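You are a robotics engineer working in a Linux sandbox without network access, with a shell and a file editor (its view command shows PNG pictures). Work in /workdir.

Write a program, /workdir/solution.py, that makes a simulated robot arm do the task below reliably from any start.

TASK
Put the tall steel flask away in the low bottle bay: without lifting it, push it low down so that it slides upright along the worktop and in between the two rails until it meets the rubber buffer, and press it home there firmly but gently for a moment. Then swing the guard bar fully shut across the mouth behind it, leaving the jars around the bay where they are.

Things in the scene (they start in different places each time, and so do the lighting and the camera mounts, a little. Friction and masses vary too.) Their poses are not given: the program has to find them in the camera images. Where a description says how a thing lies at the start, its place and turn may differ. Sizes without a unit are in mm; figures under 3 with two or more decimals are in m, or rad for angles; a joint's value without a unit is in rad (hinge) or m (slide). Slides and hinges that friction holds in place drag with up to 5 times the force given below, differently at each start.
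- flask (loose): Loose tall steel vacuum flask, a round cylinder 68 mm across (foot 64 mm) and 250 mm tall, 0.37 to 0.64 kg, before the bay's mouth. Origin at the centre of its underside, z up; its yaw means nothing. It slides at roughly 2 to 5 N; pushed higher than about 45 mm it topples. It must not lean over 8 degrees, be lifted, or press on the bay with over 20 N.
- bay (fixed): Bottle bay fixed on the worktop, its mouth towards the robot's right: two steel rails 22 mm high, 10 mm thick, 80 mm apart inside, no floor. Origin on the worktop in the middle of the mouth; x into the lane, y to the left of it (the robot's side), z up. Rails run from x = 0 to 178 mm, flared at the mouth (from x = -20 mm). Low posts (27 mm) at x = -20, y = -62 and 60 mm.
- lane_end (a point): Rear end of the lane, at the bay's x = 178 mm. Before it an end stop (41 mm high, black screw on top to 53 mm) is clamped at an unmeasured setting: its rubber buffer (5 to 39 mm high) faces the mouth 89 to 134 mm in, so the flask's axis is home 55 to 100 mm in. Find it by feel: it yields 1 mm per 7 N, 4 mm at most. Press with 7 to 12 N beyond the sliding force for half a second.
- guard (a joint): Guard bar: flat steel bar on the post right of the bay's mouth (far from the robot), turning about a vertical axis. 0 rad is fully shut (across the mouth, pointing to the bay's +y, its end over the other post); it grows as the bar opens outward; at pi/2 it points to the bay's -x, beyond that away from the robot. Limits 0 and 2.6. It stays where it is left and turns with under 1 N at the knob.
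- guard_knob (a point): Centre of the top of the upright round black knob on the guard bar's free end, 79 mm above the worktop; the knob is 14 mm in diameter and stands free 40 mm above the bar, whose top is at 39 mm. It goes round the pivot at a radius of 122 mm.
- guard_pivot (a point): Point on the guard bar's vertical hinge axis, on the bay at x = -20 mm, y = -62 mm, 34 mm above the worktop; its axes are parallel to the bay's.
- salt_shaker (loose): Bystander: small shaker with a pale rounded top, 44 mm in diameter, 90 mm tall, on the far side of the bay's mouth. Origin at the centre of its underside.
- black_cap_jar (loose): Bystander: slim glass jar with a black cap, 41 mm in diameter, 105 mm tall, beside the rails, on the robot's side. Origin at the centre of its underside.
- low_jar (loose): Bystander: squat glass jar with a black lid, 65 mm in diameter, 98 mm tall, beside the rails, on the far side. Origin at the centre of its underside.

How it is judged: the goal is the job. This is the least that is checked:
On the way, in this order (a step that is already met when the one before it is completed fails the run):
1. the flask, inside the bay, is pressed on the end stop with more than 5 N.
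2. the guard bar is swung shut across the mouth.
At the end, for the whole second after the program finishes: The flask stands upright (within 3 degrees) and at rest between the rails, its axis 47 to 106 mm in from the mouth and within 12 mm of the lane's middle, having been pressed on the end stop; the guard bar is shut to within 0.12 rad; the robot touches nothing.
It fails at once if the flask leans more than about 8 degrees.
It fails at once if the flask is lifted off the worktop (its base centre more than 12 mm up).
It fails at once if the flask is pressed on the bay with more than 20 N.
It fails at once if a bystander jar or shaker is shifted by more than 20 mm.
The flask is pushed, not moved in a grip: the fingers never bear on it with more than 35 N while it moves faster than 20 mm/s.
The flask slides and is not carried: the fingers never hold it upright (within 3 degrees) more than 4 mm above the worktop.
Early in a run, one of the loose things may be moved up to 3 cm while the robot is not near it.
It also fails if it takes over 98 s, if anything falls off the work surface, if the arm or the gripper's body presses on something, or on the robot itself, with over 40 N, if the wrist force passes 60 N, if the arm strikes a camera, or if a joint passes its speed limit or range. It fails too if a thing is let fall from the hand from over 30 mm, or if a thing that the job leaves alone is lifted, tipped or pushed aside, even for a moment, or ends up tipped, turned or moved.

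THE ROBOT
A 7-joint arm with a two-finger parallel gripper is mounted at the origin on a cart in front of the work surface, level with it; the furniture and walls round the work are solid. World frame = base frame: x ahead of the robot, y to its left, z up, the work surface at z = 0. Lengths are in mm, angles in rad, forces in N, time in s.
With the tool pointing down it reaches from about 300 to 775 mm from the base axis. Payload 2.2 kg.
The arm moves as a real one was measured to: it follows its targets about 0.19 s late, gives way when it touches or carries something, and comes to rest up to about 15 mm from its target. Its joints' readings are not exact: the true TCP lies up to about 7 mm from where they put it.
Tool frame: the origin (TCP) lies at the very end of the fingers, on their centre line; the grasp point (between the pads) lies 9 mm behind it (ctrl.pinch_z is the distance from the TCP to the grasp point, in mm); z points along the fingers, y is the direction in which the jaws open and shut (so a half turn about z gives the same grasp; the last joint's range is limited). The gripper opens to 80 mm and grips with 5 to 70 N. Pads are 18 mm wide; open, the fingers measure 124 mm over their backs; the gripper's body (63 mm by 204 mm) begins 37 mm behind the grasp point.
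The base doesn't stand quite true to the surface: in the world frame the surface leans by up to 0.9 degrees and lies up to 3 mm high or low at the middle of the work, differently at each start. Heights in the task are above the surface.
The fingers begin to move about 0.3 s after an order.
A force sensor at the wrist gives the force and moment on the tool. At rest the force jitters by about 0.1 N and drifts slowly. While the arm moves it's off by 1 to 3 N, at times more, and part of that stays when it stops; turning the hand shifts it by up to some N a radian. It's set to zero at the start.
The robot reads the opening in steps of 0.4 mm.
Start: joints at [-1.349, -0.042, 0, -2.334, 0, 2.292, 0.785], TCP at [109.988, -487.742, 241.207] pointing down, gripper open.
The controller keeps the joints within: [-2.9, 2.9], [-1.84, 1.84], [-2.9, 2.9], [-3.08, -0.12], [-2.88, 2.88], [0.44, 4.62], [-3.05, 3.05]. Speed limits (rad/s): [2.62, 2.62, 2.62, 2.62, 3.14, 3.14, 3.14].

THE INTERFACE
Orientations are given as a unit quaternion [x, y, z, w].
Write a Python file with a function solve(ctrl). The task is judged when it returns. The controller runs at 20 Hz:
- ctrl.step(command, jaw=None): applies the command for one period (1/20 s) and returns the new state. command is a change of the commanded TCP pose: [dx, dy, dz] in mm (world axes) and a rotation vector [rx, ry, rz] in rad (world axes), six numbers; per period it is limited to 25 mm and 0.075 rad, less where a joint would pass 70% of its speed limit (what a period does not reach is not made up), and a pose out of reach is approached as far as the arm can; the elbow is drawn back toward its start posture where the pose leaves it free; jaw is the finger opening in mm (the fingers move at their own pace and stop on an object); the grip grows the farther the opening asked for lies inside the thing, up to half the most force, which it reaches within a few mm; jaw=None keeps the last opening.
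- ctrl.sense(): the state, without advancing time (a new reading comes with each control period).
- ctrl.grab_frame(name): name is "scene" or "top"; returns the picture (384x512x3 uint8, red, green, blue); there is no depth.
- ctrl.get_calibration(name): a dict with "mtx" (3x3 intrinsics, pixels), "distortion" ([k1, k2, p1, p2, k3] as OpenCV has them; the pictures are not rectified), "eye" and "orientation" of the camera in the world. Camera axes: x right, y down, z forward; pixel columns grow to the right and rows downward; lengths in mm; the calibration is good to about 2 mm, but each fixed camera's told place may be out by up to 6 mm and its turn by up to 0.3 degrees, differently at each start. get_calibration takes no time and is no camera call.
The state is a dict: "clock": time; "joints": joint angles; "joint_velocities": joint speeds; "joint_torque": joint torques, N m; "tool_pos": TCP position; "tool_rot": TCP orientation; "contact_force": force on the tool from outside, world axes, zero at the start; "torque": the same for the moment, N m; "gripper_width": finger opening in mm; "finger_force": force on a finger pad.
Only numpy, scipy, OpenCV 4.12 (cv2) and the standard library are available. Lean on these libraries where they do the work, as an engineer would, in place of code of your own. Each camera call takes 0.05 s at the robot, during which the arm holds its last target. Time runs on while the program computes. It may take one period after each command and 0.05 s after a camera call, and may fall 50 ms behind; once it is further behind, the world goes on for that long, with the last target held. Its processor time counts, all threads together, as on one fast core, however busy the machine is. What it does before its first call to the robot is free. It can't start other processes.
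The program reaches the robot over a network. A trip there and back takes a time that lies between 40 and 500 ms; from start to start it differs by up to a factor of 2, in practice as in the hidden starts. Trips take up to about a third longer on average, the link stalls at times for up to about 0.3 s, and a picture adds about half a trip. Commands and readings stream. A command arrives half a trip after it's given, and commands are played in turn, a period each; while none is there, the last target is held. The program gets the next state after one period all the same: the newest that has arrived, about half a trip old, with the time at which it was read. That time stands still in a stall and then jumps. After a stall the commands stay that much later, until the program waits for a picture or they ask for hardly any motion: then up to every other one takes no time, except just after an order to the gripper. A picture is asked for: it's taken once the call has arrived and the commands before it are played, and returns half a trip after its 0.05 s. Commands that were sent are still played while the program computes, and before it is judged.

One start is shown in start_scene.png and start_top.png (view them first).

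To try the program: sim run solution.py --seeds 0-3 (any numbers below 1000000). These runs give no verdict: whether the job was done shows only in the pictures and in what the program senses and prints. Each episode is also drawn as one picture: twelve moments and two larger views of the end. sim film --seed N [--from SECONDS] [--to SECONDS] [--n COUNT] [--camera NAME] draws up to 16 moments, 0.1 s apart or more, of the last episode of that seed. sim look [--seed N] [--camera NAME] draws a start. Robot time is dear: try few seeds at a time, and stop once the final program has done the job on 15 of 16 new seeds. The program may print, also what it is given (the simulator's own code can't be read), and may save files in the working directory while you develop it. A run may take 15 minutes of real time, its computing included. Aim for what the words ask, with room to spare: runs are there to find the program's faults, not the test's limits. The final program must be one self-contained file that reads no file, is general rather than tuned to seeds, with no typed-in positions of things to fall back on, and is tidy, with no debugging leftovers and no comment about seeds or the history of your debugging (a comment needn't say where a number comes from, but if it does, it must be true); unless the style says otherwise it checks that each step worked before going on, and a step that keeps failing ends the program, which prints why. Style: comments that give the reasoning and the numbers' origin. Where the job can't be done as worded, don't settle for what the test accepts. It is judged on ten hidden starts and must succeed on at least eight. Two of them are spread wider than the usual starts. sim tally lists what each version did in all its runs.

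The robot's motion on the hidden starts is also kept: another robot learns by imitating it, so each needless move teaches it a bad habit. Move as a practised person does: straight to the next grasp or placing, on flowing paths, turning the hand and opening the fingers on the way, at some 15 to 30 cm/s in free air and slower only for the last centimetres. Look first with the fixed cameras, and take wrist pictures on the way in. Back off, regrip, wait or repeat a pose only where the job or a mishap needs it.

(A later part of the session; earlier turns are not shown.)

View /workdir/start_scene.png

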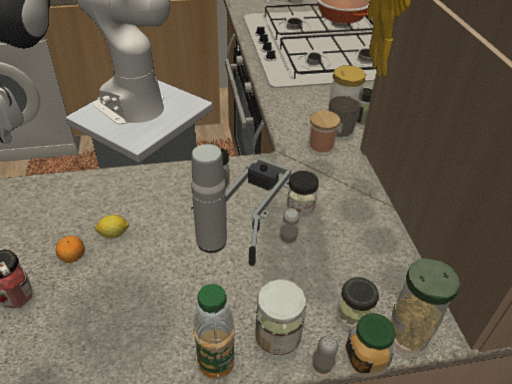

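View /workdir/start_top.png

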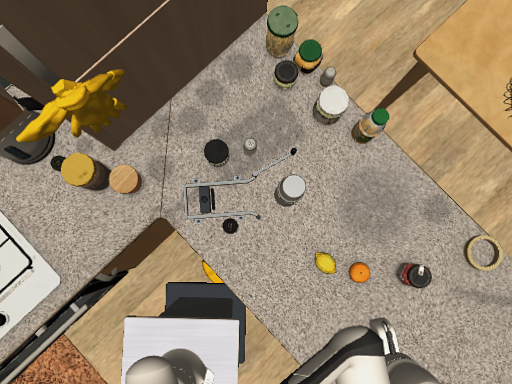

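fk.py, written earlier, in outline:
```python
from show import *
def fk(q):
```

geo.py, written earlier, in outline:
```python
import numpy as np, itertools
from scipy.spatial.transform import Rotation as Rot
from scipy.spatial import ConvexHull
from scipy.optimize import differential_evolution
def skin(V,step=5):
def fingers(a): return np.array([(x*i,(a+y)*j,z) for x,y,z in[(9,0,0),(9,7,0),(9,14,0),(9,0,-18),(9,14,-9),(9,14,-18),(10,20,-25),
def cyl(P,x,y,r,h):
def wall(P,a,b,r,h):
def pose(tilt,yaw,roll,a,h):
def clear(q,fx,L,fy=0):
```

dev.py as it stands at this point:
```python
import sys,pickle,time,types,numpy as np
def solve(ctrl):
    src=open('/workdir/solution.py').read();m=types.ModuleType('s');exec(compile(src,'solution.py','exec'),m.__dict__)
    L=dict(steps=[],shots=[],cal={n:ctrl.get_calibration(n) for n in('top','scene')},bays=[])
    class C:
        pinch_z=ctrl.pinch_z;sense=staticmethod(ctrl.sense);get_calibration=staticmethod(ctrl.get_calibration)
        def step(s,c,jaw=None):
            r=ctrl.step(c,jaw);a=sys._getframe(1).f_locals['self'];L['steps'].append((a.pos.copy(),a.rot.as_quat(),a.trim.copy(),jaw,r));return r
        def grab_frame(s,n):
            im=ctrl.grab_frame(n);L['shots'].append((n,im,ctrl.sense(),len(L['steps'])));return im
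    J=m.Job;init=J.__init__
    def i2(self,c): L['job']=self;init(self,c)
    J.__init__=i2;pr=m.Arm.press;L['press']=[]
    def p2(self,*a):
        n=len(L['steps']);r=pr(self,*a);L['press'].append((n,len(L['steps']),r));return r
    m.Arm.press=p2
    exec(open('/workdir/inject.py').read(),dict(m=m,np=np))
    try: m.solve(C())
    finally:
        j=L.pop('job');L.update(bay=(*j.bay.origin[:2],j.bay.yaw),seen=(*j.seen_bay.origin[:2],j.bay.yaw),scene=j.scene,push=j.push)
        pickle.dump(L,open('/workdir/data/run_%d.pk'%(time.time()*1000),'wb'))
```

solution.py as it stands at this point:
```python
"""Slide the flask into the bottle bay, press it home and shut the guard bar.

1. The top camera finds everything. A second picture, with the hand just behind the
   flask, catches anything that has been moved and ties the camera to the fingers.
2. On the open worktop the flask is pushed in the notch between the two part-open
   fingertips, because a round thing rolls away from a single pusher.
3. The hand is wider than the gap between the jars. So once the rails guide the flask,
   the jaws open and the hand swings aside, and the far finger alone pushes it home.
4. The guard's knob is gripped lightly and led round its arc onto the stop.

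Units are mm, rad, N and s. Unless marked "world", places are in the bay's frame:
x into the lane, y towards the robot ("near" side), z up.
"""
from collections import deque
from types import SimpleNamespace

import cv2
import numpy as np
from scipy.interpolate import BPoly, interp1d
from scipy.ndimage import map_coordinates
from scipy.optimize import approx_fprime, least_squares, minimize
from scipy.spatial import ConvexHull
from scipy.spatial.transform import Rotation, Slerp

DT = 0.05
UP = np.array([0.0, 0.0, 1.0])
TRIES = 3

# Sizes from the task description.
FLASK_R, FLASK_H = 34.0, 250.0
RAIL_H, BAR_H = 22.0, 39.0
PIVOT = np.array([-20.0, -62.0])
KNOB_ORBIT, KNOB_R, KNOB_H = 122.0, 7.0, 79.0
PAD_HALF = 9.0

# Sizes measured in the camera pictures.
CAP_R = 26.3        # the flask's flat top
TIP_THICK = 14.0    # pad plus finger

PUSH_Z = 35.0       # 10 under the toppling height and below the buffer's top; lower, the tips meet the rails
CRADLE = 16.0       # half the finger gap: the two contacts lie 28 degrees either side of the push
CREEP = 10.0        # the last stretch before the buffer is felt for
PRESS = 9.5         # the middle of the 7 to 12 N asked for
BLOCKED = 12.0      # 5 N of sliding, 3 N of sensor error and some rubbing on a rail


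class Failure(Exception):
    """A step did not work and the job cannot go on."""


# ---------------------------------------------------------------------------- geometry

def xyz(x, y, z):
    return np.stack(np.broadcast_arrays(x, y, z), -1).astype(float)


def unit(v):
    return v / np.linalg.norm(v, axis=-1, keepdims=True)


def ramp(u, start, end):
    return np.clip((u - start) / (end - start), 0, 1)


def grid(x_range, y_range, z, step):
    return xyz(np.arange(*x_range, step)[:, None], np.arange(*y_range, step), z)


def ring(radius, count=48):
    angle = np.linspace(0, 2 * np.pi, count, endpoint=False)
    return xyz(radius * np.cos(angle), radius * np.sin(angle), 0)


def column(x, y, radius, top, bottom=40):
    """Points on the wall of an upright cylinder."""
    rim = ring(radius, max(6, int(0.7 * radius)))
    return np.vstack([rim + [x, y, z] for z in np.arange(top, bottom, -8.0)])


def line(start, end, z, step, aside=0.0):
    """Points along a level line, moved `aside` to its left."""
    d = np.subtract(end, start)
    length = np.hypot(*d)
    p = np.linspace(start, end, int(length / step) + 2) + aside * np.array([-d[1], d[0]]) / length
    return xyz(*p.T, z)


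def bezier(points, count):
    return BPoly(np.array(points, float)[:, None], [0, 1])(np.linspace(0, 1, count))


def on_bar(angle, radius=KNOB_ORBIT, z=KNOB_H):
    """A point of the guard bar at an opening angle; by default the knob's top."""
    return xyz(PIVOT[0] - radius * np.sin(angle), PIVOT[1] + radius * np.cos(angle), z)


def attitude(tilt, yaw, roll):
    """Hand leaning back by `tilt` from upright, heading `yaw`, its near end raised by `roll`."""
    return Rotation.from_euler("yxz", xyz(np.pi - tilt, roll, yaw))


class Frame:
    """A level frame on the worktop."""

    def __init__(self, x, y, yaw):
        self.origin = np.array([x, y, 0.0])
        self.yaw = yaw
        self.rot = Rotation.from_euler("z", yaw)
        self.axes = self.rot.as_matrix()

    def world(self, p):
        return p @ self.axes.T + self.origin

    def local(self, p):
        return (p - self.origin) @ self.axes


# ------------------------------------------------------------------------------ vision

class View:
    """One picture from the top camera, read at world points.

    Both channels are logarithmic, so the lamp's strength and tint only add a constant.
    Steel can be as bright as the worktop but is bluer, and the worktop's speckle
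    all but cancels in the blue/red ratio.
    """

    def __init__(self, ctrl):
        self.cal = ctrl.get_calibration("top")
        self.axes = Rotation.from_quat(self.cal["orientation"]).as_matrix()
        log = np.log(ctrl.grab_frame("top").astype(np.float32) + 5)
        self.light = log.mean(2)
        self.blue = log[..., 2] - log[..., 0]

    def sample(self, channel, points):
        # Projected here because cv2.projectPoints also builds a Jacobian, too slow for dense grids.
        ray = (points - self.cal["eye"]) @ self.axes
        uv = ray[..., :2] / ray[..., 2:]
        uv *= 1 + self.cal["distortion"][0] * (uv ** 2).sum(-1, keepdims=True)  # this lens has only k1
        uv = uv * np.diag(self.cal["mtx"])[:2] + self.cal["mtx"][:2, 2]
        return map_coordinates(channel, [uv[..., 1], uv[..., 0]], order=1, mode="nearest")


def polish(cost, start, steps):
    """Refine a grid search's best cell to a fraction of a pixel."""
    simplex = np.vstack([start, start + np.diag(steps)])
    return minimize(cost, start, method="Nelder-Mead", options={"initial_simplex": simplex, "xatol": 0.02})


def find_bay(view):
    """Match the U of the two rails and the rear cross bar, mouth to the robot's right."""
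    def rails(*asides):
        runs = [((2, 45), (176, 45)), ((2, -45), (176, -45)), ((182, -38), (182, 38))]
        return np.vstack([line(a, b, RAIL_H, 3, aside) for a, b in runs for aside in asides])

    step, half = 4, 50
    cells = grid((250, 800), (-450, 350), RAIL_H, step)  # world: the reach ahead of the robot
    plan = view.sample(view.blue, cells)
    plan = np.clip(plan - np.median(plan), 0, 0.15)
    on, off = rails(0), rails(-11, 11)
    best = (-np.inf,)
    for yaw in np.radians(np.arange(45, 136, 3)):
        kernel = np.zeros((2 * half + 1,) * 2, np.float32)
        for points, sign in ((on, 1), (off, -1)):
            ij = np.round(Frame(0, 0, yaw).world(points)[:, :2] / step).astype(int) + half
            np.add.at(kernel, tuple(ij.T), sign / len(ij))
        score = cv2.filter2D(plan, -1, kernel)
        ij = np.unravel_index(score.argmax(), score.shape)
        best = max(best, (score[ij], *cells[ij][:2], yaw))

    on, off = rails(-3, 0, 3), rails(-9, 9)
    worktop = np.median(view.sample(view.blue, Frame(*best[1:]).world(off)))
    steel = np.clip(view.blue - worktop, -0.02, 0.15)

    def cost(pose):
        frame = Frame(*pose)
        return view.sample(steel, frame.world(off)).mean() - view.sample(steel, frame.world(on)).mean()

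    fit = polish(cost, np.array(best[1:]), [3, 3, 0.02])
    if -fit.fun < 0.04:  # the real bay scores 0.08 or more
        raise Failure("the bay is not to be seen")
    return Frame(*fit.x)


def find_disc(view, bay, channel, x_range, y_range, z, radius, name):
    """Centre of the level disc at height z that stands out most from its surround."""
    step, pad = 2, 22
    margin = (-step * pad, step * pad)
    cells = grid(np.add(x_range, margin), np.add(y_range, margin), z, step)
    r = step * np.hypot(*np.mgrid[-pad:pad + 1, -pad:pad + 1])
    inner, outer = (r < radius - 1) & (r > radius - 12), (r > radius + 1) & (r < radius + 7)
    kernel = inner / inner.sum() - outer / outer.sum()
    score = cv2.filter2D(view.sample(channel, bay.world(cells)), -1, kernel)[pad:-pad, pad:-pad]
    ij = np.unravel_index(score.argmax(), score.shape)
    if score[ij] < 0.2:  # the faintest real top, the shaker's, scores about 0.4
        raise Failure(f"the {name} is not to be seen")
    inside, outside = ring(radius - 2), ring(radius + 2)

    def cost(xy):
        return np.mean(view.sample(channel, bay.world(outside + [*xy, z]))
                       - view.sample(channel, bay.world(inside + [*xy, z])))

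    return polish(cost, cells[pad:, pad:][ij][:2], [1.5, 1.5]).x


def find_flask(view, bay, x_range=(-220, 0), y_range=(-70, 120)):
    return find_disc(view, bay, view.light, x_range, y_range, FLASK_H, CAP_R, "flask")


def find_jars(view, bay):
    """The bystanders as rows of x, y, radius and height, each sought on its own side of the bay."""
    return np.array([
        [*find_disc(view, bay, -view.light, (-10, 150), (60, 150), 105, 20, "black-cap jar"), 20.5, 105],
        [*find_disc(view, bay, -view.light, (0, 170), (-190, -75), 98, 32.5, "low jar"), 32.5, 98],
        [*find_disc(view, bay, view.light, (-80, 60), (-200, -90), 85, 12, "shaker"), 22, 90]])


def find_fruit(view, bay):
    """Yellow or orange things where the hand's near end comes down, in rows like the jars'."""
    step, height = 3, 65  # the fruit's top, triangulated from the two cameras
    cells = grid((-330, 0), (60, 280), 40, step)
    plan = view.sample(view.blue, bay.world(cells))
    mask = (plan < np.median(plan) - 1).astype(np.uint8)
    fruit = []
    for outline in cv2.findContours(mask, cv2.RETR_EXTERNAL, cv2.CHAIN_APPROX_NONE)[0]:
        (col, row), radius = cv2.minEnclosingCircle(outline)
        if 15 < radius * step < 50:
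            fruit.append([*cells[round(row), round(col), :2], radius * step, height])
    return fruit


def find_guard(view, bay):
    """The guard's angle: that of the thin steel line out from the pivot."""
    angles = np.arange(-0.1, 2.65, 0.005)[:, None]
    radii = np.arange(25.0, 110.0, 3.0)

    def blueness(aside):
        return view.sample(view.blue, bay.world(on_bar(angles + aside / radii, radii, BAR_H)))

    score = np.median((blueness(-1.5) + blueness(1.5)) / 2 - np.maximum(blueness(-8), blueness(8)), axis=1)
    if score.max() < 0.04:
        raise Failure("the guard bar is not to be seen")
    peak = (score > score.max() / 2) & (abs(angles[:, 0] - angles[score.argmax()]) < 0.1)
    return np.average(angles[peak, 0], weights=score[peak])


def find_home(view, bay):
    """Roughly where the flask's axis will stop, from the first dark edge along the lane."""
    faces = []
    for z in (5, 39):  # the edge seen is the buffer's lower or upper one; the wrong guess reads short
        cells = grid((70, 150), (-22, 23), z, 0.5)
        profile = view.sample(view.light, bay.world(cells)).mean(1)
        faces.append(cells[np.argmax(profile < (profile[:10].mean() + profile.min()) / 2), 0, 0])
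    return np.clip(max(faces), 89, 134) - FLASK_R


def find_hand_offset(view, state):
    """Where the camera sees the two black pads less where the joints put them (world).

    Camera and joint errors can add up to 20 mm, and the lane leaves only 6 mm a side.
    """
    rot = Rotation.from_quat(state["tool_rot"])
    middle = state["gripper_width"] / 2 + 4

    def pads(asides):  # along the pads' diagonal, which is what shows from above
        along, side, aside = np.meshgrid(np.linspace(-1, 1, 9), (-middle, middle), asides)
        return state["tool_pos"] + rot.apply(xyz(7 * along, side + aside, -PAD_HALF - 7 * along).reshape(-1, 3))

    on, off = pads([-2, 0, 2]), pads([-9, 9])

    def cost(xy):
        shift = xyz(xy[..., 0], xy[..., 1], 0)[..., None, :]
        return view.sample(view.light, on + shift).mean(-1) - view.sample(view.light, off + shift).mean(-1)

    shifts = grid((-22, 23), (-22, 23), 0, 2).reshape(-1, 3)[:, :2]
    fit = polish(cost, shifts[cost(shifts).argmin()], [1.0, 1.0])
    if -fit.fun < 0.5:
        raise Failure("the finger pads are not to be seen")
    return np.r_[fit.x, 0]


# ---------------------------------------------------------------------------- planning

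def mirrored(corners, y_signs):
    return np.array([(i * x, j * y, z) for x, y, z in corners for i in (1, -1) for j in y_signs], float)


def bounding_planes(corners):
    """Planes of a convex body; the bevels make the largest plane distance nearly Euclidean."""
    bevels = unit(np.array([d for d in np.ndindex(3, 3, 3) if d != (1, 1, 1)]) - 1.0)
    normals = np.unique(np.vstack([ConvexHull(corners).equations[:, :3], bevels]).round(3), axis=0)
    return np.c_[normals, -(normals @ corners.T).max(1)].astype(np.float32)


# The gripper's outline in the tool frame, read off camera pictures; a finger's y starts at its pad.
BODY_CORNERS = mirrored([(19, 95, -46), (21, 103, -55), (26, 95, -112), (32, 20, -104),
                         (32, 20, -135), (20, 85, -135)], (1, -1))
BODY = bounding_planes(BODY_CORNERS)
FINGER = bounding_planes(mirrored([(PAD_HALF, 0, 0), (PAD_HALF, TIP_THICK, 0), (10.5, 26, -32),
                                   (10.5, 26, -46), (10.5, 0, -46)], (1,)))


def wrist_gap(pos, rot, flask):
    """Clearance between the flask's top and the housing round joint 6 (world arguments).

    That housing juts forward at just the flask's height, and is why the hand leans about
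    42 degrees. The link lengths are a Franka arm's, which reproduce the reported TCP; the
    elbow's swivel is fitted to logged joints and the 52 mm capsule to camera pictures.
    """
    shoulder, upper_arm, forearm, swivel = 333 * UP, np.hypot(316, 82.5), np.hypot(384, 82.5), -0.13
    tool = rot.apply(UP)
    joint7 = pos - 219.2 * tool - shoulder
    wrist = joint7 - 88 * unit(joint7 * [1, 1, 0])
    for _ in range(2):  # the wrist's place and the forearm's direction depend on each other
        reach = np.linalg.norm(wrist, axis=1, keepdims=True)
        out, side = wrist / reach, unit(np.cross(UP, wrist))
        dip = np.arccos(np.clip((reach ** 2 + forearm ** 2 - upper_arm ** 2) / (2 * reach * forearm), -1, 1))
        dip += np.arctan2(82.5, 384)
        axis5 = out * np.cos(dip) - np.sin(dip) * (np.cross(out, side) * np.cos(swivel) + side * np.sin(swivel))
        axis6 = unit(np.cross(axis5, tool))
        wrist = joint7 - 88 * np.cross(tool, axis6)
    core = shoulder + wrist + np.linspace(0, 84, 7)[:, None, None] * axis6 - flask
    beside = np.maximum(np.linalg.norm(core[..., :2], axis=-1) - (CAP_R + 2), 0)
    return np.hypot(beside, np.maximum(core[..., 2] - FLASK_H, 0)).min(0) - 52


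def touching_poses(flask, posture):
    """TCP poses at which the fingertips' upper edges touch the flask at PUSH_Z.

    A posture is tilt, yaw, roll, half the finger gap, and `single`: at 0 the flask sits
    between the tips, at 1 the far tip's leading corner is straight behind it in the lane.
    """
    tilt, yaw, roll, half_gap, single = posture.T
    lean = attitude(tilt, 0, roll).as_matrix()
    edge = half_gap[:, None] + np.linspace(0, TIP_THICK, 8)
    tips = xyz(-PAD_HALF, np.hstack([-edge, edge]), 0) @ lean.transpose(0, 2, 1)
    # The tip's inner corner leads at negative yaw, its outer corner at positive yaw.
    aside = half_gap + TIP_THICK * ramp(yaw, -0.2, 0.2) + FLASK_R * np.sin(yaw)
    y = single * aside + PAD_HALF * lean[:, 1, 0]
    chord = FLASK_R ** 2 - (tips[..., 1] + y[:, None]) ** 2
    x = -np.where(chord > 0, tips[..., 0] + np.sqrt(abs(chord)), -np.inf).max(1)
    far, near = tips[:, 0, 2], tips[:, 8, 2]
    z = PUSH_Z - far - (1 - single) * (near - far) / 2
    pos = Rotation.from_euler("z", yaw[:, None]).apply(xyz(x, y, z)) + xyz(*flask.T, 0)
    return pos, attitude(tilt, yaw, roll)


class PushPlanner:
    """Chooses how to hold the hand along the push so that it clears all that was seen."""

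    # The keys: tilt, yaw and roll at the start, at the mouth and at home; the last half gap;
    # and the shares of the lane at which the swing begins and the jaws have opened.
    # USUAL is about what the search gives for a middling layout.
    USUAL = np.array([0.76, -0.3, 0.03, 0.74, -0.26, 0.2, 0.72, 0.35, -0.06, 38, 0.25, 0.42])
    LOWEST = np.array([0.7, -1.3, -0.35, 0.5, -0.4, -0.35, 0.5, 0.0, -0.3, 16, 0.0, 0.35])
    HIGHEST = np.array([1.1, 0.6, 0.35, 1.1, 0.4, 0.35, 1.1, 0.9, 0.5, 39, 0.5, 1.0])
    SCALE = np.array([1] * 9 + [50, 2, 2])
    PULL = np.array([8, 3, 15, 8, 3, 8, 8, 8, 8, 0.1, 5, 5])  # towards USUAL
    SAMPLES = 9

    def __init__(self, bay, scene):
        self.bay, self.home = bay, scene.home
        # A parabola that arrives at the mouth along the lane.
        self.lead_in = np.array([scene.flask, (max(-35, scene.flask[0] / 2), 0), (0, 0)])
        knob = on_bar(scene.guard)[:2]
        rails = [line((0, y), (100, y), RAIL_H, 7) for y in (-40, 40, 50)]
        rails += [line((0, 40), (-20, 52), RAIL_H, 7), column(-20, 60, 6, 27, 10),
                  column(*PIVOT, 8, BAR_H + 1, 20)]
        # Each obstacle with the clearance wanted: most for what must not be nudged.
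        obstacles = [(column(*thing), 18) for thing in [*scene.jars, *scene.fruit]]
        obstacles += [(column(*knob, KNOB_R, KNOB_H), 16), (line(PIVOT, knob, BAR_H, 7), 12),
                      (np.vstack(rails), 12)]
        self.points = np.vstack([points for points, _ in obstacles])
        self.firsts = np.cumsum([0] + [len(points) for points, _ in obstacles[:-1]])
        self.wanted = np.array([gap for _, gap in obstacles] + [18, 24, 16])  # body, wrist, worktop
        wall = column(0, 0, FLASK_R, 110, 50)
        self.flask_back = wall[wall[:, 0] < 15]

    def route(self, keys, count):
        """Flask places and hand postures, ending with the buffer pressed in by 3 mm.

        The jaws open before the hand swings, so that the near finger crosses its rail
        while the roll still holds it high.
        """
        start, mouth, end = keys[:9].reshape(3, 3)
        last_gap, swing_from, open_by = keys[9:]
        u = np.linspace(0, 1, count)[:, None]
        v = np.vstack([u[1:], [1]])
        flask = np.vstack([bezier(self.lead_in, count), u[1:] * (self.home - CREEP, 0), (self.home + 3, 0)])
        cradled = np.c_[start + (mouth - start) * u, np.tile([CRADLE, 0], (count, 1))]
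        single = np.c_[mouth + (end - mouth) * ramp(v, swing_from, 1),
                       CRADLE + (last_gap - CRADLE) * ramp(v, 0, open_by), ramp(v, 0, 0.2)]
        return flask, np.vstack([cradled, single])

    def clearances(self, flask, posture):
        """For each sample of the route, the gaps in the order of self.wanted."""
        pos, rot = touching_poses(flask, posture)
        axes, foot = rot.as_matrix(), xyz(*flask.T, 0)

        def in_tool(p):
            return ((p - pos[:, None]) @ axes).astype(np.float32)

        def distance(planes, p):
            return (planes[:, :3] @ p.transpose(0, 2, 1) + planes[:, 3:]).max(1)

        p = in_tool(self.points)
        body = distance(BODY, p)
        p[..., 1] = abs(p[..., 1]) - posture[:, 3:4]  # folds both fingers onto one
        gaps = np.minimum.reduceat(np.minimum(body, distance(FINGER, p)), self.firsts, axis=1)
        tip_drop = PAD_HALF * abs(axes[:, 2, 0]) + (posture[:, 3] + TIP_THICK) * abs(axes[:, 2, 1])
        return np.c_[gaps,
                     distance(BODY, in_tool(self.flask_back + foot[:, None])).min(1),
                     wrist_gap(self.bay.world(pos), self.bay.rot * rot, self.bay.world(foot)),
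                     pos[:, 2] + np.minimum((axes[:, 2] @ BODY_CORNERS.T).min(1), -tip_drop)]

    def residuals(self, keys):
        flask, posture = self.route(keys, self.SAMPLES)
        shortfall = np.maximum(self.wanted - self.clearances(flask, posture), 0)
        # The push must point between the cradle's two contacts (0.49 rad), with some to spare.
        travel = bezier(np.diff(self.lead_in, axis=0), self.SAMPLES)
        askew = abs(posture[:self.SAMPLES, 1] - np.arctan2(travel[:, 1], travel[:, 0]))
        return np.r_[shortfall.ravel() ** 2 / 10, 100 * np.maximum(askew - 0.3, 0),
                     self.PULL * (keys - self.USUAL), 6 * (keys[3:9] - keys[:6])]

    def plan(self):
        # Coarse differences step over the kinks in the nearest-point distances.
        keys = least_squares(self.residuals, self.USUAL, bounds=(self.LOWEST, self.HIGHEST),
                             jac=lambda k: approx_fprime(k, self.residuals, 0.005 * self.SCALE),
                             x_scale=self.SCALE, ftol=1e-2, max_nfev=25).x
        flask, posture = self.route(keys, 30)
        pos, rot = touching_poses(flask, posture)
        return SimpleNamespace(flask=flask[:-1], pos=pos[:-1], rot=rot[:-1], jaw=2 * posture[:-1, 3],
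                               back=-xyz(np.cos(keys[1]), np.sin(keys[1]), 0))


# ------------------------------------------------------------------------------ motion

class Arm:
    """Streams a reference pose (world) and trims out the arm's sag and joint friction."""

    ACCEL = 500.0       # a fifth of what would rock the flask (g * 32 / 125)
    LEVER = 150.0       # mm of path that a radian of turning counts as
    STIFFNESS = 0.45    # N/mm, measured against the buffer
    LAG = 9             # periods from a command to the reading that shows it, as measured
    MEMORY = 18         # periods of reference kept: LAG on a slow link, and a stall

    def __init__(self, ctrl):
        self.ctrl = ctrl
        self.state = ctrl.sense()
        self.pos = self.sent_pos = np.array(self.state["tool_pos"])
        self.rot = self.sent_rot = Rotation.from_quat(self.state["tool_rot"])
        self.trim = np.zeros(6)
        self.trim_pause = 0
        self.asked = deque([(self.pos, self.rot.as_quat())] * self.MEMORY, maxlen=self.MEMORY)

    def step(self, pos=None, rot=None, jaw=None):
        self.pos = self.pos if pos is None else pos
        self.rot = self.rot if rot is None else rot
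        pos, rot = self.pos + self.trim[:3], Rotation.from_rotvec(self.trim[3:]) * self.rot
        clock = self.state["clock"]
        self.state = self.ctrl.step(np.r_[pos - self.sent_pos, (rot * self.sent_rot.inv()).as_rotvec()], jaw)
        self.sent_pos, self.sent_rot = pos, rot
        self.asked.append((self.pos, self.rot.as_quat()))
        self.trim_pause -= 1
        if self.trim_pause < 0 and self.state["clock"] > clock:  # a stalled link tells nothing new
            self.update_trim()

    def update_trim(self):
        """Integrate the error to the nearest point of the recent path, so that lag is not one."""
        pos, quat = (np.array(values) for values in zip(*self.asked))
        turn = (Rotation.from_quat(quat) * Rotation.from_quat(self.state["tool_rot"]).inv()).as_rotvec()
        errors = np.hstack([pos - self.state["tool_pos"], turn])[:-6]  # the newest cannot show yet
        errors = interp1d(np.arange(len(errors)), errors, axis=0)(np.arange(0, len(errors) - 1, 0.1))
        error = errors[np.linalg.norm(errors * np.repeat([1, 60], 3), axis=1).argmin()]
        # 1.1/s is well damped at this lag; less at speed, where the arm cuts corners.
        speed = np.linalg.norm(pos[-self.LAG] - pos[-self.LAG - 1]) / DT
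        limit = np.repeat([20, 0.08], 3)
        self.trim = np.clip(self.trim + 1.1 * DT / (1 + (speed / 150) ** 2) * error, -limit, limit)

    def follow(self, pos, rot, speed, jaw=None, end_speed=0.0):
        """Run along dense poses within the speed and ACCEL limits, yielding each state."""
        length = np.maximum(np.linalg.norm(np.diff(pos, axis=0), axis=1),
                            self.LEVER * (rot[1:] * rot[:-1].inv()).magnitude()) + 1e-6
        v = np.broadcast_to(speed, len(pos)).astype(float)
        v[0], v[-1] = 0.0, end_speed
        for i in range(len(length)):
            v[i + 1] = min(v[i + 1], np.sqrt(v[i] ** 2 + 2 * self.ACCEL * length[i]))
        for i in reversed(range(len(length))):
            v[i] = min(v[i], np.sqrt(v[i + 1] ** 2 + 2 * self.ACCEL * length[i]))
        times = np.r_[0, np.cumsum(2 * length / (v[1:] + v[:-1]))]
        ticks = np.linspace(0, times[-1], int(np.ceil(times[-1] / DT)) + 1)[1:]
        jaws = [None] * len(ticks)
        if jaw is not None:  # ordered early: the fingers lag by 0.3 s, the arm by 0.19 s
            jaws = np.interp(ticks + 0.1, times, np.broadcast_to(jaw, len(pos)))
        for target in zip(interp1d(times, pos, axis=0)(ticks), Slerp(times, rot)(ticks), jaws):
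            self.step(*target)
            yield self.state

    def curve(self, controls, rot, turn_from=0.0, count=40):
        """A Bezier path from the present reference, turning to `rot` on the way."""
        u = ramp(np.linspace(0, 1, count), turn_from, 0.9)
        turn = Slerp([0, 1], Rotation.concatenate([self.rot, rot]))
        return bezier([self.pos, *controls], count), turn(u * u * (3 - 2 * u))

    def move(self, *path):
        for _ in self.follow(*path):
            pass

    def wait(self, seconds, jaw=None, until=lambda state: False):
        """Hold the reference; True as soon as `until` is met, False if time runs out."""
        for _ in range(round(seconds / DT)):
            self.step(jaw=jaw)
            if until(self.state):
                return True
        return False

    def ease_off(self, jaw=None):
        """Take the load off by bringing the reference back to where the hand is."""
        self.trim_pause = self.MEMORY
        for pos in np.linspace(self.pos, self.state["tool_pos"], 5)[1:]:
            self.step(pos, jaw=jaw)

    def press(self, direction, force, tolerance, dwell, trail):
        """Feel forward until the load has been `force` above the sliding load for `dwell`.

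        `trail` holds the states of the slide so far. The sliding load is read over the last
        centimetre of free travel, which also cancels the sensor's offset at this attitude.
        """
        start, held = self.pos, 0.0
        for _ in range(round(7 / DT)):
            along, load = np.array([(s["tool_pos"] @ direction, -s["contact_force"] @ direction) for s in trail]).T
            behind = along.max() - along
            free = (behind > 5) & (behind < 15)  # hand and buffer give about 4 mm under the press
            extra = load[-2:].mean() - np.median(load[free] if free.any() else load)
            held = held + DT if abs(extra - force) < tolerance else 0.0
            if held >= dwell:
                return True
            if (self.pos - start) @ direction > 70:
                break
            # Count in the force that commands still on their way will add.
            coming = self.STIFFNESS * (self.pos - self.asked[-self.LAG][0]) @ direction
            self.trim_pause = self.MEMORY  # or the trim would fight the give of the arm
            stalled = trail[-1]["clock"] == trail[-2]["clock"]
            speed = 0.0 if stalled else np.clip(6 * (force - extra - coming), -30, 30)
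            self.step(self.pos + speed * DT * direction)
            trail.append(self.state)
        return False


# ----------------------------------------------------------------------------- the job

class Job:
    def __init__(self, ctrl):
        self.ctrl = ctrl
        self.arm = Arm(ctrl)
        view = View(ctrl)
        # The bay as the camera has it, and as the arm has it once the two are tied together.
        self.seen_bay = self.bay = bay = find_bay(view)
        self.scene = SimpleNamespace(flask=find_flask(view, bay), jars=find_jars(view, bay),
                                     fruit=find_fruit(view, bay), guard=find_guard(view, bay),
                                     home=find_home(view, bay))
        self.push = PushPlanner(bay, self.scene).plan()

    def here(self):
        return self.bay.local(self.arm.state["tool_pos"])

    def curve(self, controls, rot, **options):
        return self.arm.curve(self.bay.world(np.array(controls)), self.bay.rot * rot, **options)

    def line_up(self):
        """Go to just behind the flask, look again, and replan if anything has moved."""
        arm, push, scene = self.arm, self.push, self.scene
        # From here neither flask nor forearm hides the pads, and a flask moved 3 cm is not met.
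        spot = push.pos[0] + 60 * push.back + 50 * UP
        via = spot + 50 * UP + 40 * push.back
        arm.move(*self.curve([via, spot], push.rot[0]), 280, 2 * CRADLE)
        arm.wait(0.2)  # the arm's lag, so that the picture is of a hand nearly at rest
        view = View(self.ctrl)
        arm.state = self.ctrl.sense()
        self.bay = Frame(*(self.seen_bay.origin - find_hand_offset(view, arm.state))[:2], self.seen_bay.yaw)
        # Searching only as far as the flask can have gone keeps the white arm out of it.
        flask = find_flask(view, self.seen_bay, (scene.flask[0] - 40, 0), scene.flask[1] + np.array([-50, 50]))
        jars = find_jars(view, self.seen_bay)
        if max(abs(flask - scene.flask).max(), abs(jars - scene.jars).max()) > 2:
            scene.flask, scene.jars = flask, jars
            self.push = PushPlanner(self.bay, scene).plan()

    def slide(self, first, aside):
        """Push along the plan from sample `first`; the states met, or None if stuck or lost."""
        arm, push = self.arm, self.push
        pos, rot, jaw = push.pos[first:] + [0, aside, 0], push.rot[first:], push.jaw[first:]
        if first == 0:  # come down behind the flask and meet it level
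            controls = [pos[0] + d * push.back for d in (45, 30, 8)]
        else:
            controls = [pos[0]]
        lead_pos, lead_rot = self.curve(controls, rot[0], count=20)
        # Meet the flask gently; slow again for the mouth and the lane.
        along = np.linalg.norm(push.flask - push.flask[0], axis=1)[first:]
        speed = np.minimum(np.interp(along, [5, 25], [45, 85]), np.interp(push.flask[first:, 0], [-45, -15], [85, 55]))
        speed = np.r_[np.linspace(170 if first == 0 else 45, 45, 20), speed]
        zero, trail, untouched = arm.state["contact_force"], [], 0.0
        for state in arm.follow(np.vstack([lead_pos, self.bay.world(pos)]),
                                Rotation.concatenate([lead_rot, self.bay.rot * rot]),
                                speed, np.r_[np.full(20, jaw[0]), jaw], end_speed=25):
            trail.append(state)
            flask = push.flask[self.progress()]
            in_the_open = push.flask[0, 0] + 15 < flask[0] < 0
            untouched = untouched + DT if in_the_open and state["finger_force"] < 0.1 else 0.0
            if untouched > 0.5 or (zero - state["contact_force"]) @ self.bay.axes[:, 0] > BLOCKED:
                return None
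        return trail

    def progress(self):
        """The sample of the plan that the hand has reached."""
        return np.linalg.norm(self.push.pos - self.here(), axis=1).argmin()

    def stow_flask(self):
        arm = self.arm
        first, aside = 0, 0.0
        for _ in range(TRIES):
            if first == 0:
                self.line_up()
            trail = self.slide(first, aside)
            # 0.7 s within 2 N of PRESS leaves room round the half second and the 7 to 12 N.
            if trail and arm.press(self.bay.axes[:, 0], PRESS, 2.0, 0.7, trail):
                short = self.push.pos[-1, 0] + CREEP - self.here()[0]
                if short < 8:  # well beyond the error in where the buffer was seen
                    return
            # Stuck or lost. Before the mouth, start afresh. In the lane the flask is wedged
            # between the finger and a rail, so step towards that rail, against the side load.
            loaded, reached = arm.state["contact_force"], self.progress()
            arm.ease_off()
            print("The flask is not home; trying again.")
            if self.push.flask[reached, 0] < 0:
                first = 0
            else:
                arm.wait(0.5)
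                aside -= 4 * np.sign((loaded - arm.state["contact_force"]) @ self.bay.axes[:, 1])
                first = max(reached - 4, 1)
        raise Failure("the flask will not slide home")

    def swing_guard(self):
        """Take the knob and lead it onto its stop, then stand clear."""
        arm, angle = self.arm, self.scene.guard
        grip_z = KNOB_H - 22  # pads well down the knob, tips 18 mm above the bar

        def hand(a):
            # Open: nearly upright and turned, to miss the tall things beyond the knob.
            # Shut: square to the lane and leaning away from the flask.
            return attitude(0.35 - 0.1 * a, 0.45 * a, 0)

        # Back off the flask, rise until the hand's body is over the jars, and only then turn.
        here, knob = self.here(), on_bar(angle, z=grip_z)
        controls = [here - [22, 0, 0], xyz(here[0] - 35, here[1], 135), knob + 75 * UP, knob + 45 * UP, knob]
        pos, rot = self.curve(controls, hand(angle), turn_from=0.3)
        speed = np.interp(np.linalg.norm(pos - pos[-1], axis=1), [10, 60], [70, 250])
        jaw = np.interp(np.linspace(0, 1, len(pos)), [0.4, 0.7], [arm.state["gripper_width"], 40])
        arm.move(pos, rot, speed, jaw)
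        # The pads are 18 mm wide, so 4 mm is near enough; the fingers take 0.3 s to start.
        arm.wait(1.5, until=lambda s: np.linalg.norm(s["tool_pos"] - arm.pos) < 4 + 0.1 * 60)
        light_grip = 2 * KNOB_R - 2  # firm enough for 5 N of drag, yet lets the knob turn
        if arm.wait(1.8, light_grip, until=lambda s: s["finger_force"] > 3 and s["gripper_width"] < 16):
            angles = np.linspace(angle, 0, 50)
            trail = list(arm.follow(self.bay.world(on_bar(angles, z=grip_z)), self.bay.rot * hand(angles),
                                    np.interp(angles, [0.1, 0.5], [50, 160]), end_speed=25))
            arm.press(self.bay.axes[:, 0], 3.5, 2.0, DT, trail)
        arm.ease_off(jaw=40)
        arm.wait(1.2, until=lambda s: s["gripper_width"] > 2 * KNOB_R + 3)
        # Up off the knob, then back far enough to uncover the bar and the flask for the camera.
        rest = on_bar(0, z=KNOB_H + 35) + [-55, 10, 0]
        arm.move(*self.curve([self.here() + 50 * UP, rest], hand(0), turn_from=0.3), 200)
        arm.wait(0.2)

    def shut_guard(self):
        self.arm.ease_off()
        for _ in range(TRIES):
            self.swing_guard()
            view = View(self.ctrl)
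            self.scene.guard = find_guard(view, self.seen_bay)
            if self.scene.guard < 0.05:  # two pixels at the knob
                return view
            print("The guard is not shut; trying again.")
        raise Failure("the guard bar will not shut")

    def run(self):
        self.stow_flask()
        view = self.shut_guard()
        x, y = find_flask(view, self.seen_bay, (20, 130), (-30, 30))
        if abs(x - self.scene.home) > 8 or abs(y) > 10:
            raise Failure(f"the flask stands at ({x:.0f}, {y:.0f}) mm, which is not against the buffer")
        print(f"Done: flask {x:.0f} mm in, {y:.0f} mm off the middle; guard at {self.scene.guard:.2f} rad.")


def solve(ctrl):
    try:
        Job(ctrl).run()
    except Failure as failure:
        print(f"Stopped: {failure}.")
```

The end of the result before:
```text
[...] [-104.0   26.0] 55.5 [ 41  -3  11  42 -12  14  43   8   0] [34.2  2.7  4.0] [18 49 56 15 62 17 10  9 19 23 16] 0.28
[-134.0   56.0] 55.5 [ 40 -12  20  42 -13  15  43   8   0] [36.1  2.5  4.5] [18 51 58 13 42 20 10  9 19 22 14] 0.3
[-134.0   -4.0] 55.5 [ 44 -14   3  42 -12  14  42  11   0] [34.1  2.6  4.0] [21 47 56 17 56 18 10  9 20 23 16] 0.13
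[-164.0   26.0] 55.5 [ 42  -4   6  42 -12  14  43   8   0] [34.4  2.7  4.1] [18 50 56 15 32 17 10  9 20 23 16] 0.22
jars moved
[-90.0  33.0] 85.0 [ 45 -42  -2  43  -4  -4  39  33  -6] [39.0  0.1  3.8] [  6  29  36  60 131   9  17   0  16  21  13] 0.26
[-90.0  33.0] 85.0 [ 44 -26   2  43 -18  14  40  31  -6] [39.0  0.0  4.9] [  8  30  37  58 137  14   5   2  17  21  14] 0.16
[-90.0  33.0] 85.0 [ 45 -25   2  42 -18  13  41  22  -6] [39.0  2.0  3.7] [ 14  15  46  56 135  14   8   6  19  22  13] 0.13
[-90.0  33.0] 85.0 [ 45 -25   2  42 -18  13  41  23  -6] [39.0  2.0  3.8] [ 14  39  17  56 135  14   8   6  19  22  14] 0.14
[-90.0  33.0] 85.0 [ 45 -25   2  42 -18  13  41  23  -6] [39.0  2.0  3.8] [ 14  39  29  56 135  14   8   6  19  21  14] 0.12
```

```bash
cd /workdir; sed -i 's/< 4 + 0.1 \* 60)/< 5)/; s/so 4 mm is near enough; the fingers take 0.3 s to start./so 5 mm is near enough./' solution.py
cat > rep.py <<'E'
from fk import *
import geo
def rep(k):
    L=load(k);bay=S.Frame(*L['bay']);seen=S.Frame(*L['seen']);sc=L['scene'];st=[x[-1] for x in L['steps']];push=L['push']
    V=[view(L,i) for i in range(len(L['shots']))];o=f"[{k}] bay {np.round(L['seen'][:2]).tolist()} off {(seen.origin-bay.origin)[:2]@bay.axes[:2,:2]} trip {L['shots'][0][2]['clock']:.2f} fl {sc.flask} home {sc.home}"
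    f0=S.find_flask(V[0],seen);j0=S.find_jars(V[0],seen);g0=S.find_guard(V[0],seen)
    o+=f" moved@look fl {np.linalg.norm(f0-sc.flask):.0f} jars {np.linalg.norm(j0-sc.jars,axis=1).round()}"
    try:
        fe=S.find_flask(V[-1],seen,(20,130),(-30,30));o+=f" end fl {fe} g {S.find_guard(V[-1],seen):.3f}"
        o+=f" jars {np.linalg.norm(S.find_jars(V[-1],seen)-sc.jars,axis=1)}"
    except S.Failure as e: o+=' '+str(e)
    print(o)
    if not L['press']: return
    a,b,r=L['press'][0];F=np.array([-s['contact_force']@bay.axes for s in st]);ff=np.array([s['finger_force'] for s in st]);X=np.array([bay.local(s['tool_pos']) for s in st])
    be=X[b-1,0]-X[:b,0];fr=(be>5)&(be<15);ex=F[a:b+14,0]-np.median(F[:b][fr,0]);n0=L['shots'][1][3]
    print(f"   press {r} t {st[a]['clock']:.1f}-{st[b-1]['clock']:.1f} peak {ex.max():.1f} in-band {((ex>7)&(ex<12)).sum()*.05:.2f}s  2ff slide {2*np.median(ff[:b][fr]):.1f} max {2*ff[n0:a].max():.1f} press {2*ff[a:b+14].max():.1f} | beyond plan {X[b-1]-push.pos[-1]-[S.CREEP,0,0]} | guard",[(r,round(st[y-1]['clock'],1),X[y-1].round().tolist()) for x,y,r in L['press'][1:]],'grip %.0f'%ff.max(),'end %.1f'%st[-1]['clock'])
    kn=S.on_bar(g0)[:2];C={}
    for i,s in enumerate(st):
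        R=(bay.rot.inv()*Rot.from_quat(s['tool_rot'])).as_matrix();Bd=geo.BODY@R.T+X[i];P=np.vstack([Bd,geo.fingers(s['gripper_width']/2)@R.T+X[i]]);T=fk(s['joints'])[4];Wr=bay.local(tr(T,S.xyz(0,np.linspace(0,84,7),0)))
        fl=np.array([sc.home,0]) if i>=a+8 else push.flask[np.linalg.norm(push.pos-X[i],axis=1).argmin()] if i>n0 else sc.flask
        d={n:geo.cyl(P,*j) for n,j in zip(('cap','low','salt','fruit','fruit2'),[*sc.jars,*sc.fruit])}
        d.update(rail=min(min(geo.wall(P,(0,y*45),(178,y*45),5,22) for y in(1,-1)),geo.cyl(P,-20,60,6,27)),body=geo.cyl(Bd,*fl,34,250),wrist=geo.cyl(Wr,*fl,28,250)-52,table=P[:,2].min(),white=geo.cyl(P,*bay.local(np.array([746,-398,0]))[:2],42,137),bottle=geo.cyl(P,*bay.local(np.array([684,-498,0]))[:2],30,213))
        if i<b+30: d.update(knob=geo.cyl(P,*kn,7,79),bar=geo.wall(P,S.PIVOT,kn,4,39))
        for n,v in d.items(): C[n]=min(C.get(n,(999,)),(v,s['clock']))
    print('   ',' '.join(f'{n} {v:.0f}@{t:.1f}' for n,(v,t) in C.items()))
for k in range(-int(sys.argv[1]),0): rep(k)
E
sim run dev.py --seeds 0,3,11; OMP_NUM_THREADS=1 python3 rep.py 3
```

```text
seed 0: ran (22.48 s, 0.27 s of it while the program computed)
  peaks (forces smoothed over 0.04 s; joint_speed as a share of its limit): {'wrist_N': 12.25, 'joint_speed': 0.31}
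  printed:
    Done: flask 56 mm in, 5 mm off the middle; guard at -0.01 rad.
seed 3: ran (24.07 s, 0.46 s of it while the program computed)
  peaks (forces smoothed over 0.04 s; joint_speed as a share of its limit): {'wrist_N': 10.05, 'joint_speed': 0.51}
  printed:
    Done: flask 56 mm in, 10 mm off the middle; guard at 0.01 rad.
seed 11: ran (25.42 s, 0.35 s of it while the program computed)
  peaks (forces smoothed over 0.04 s; joint_speed as a share of its limit): {'wrist_N': 10.14, 'joint_speed': 0.3}
  printed:
    Stopped: the guard bar is not to be seen.
seed 0 drawn, picture: /workdir/pics/film_17_0.png
seed 3 drawn, picture: /workdir/pics/film_17_3.png
seed 11 drawn, picture: /workdir/pics/film_17_11.png
3 run
[-3] bay [533.0, -128.0] off [ 5.3 -4.4] trip 0.32 fl [-100.5   49.7] home 58.0 moved@look fl 0 jars [0.0 0.0 0.0] end fl [56.0  5.3] g -0.007 jars [0.2 0.0 0.1]
   press True t 7.9-10.5 peak 9.2 in-band 1.20s  2ff slide 1.0 max 2.2 press 10.3 | beyond plan [ 8.4 -4.5 -3.5] | guard [(True, 18.8, [-17.0, 58.0, 60.0])] grip 35 end 20.6
    cap 11@10.8 low 62@10.8 salt 28@11.6 fruit 29@4.3 rail 2@7.0 body 15@7.7 wrist 12@7.7 table 13@7.0 white 84@14.6 bottle 123@13.1 knob 16@6.4 bar 5@9.1
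[-2] bay [481.0, -235.0] off [ 2.8 -4.2] trip 0.25 fl [-134.0   25.7] home 55.5 moved@look fl 0 jars [0.0 0.0 0.0] end fl [56.0  9.8] g 0.005 jars [0.0 0.0 0.0]
   press True t 8.0-10.7 peak 9.1 in-band 1.15s  2ff slide 0.9 max 2.2 press 9.8 | beyond plan [12.4 -2.0  0.9] | guard [(True, 20.6, [-12.0, 57.0, 54.0])] grip 35 end 22.3
    cap 10@10.9 low 50@10.9 salt 29@15.0 fruit 19@5.5 fruit2 30@2.8 rail 10@7.2 body 13@10.9 wrist 3@20.9 table 16@4.4 white 57@15.5 bottle 61@15.7 knob 15@5.9 bar 12@6.7
[-1] bay [470.0, -92.0] off [2.0 5.3] trip 0.26 fl [-127.0   53.0] home 100.0 moved@look fl 0 jars [0.0 0.0 0.0] the guard bar is not to be seen
   press True t 9.2-11.8 peak 8.8 in-band 1.15s  2ff slide 1.0 max 1.7 press 9.8 | beyond plan [12.8  2.3  7.8] | guard [(True, 21.9, [-11.0, 57.0, 55.0])] grip 35 end 23.6
    cap -5@12.1 low 30@12.1 salt 41@12.9 fruit 26@9.0 fruit2 22@4.0 rail 3@7.0 body 12@10.5 wrist 14@8.0 table 12@7.2 white 148@16.0 bottle 183@15.9 knob 17@5.9 bar 6@8.1
```

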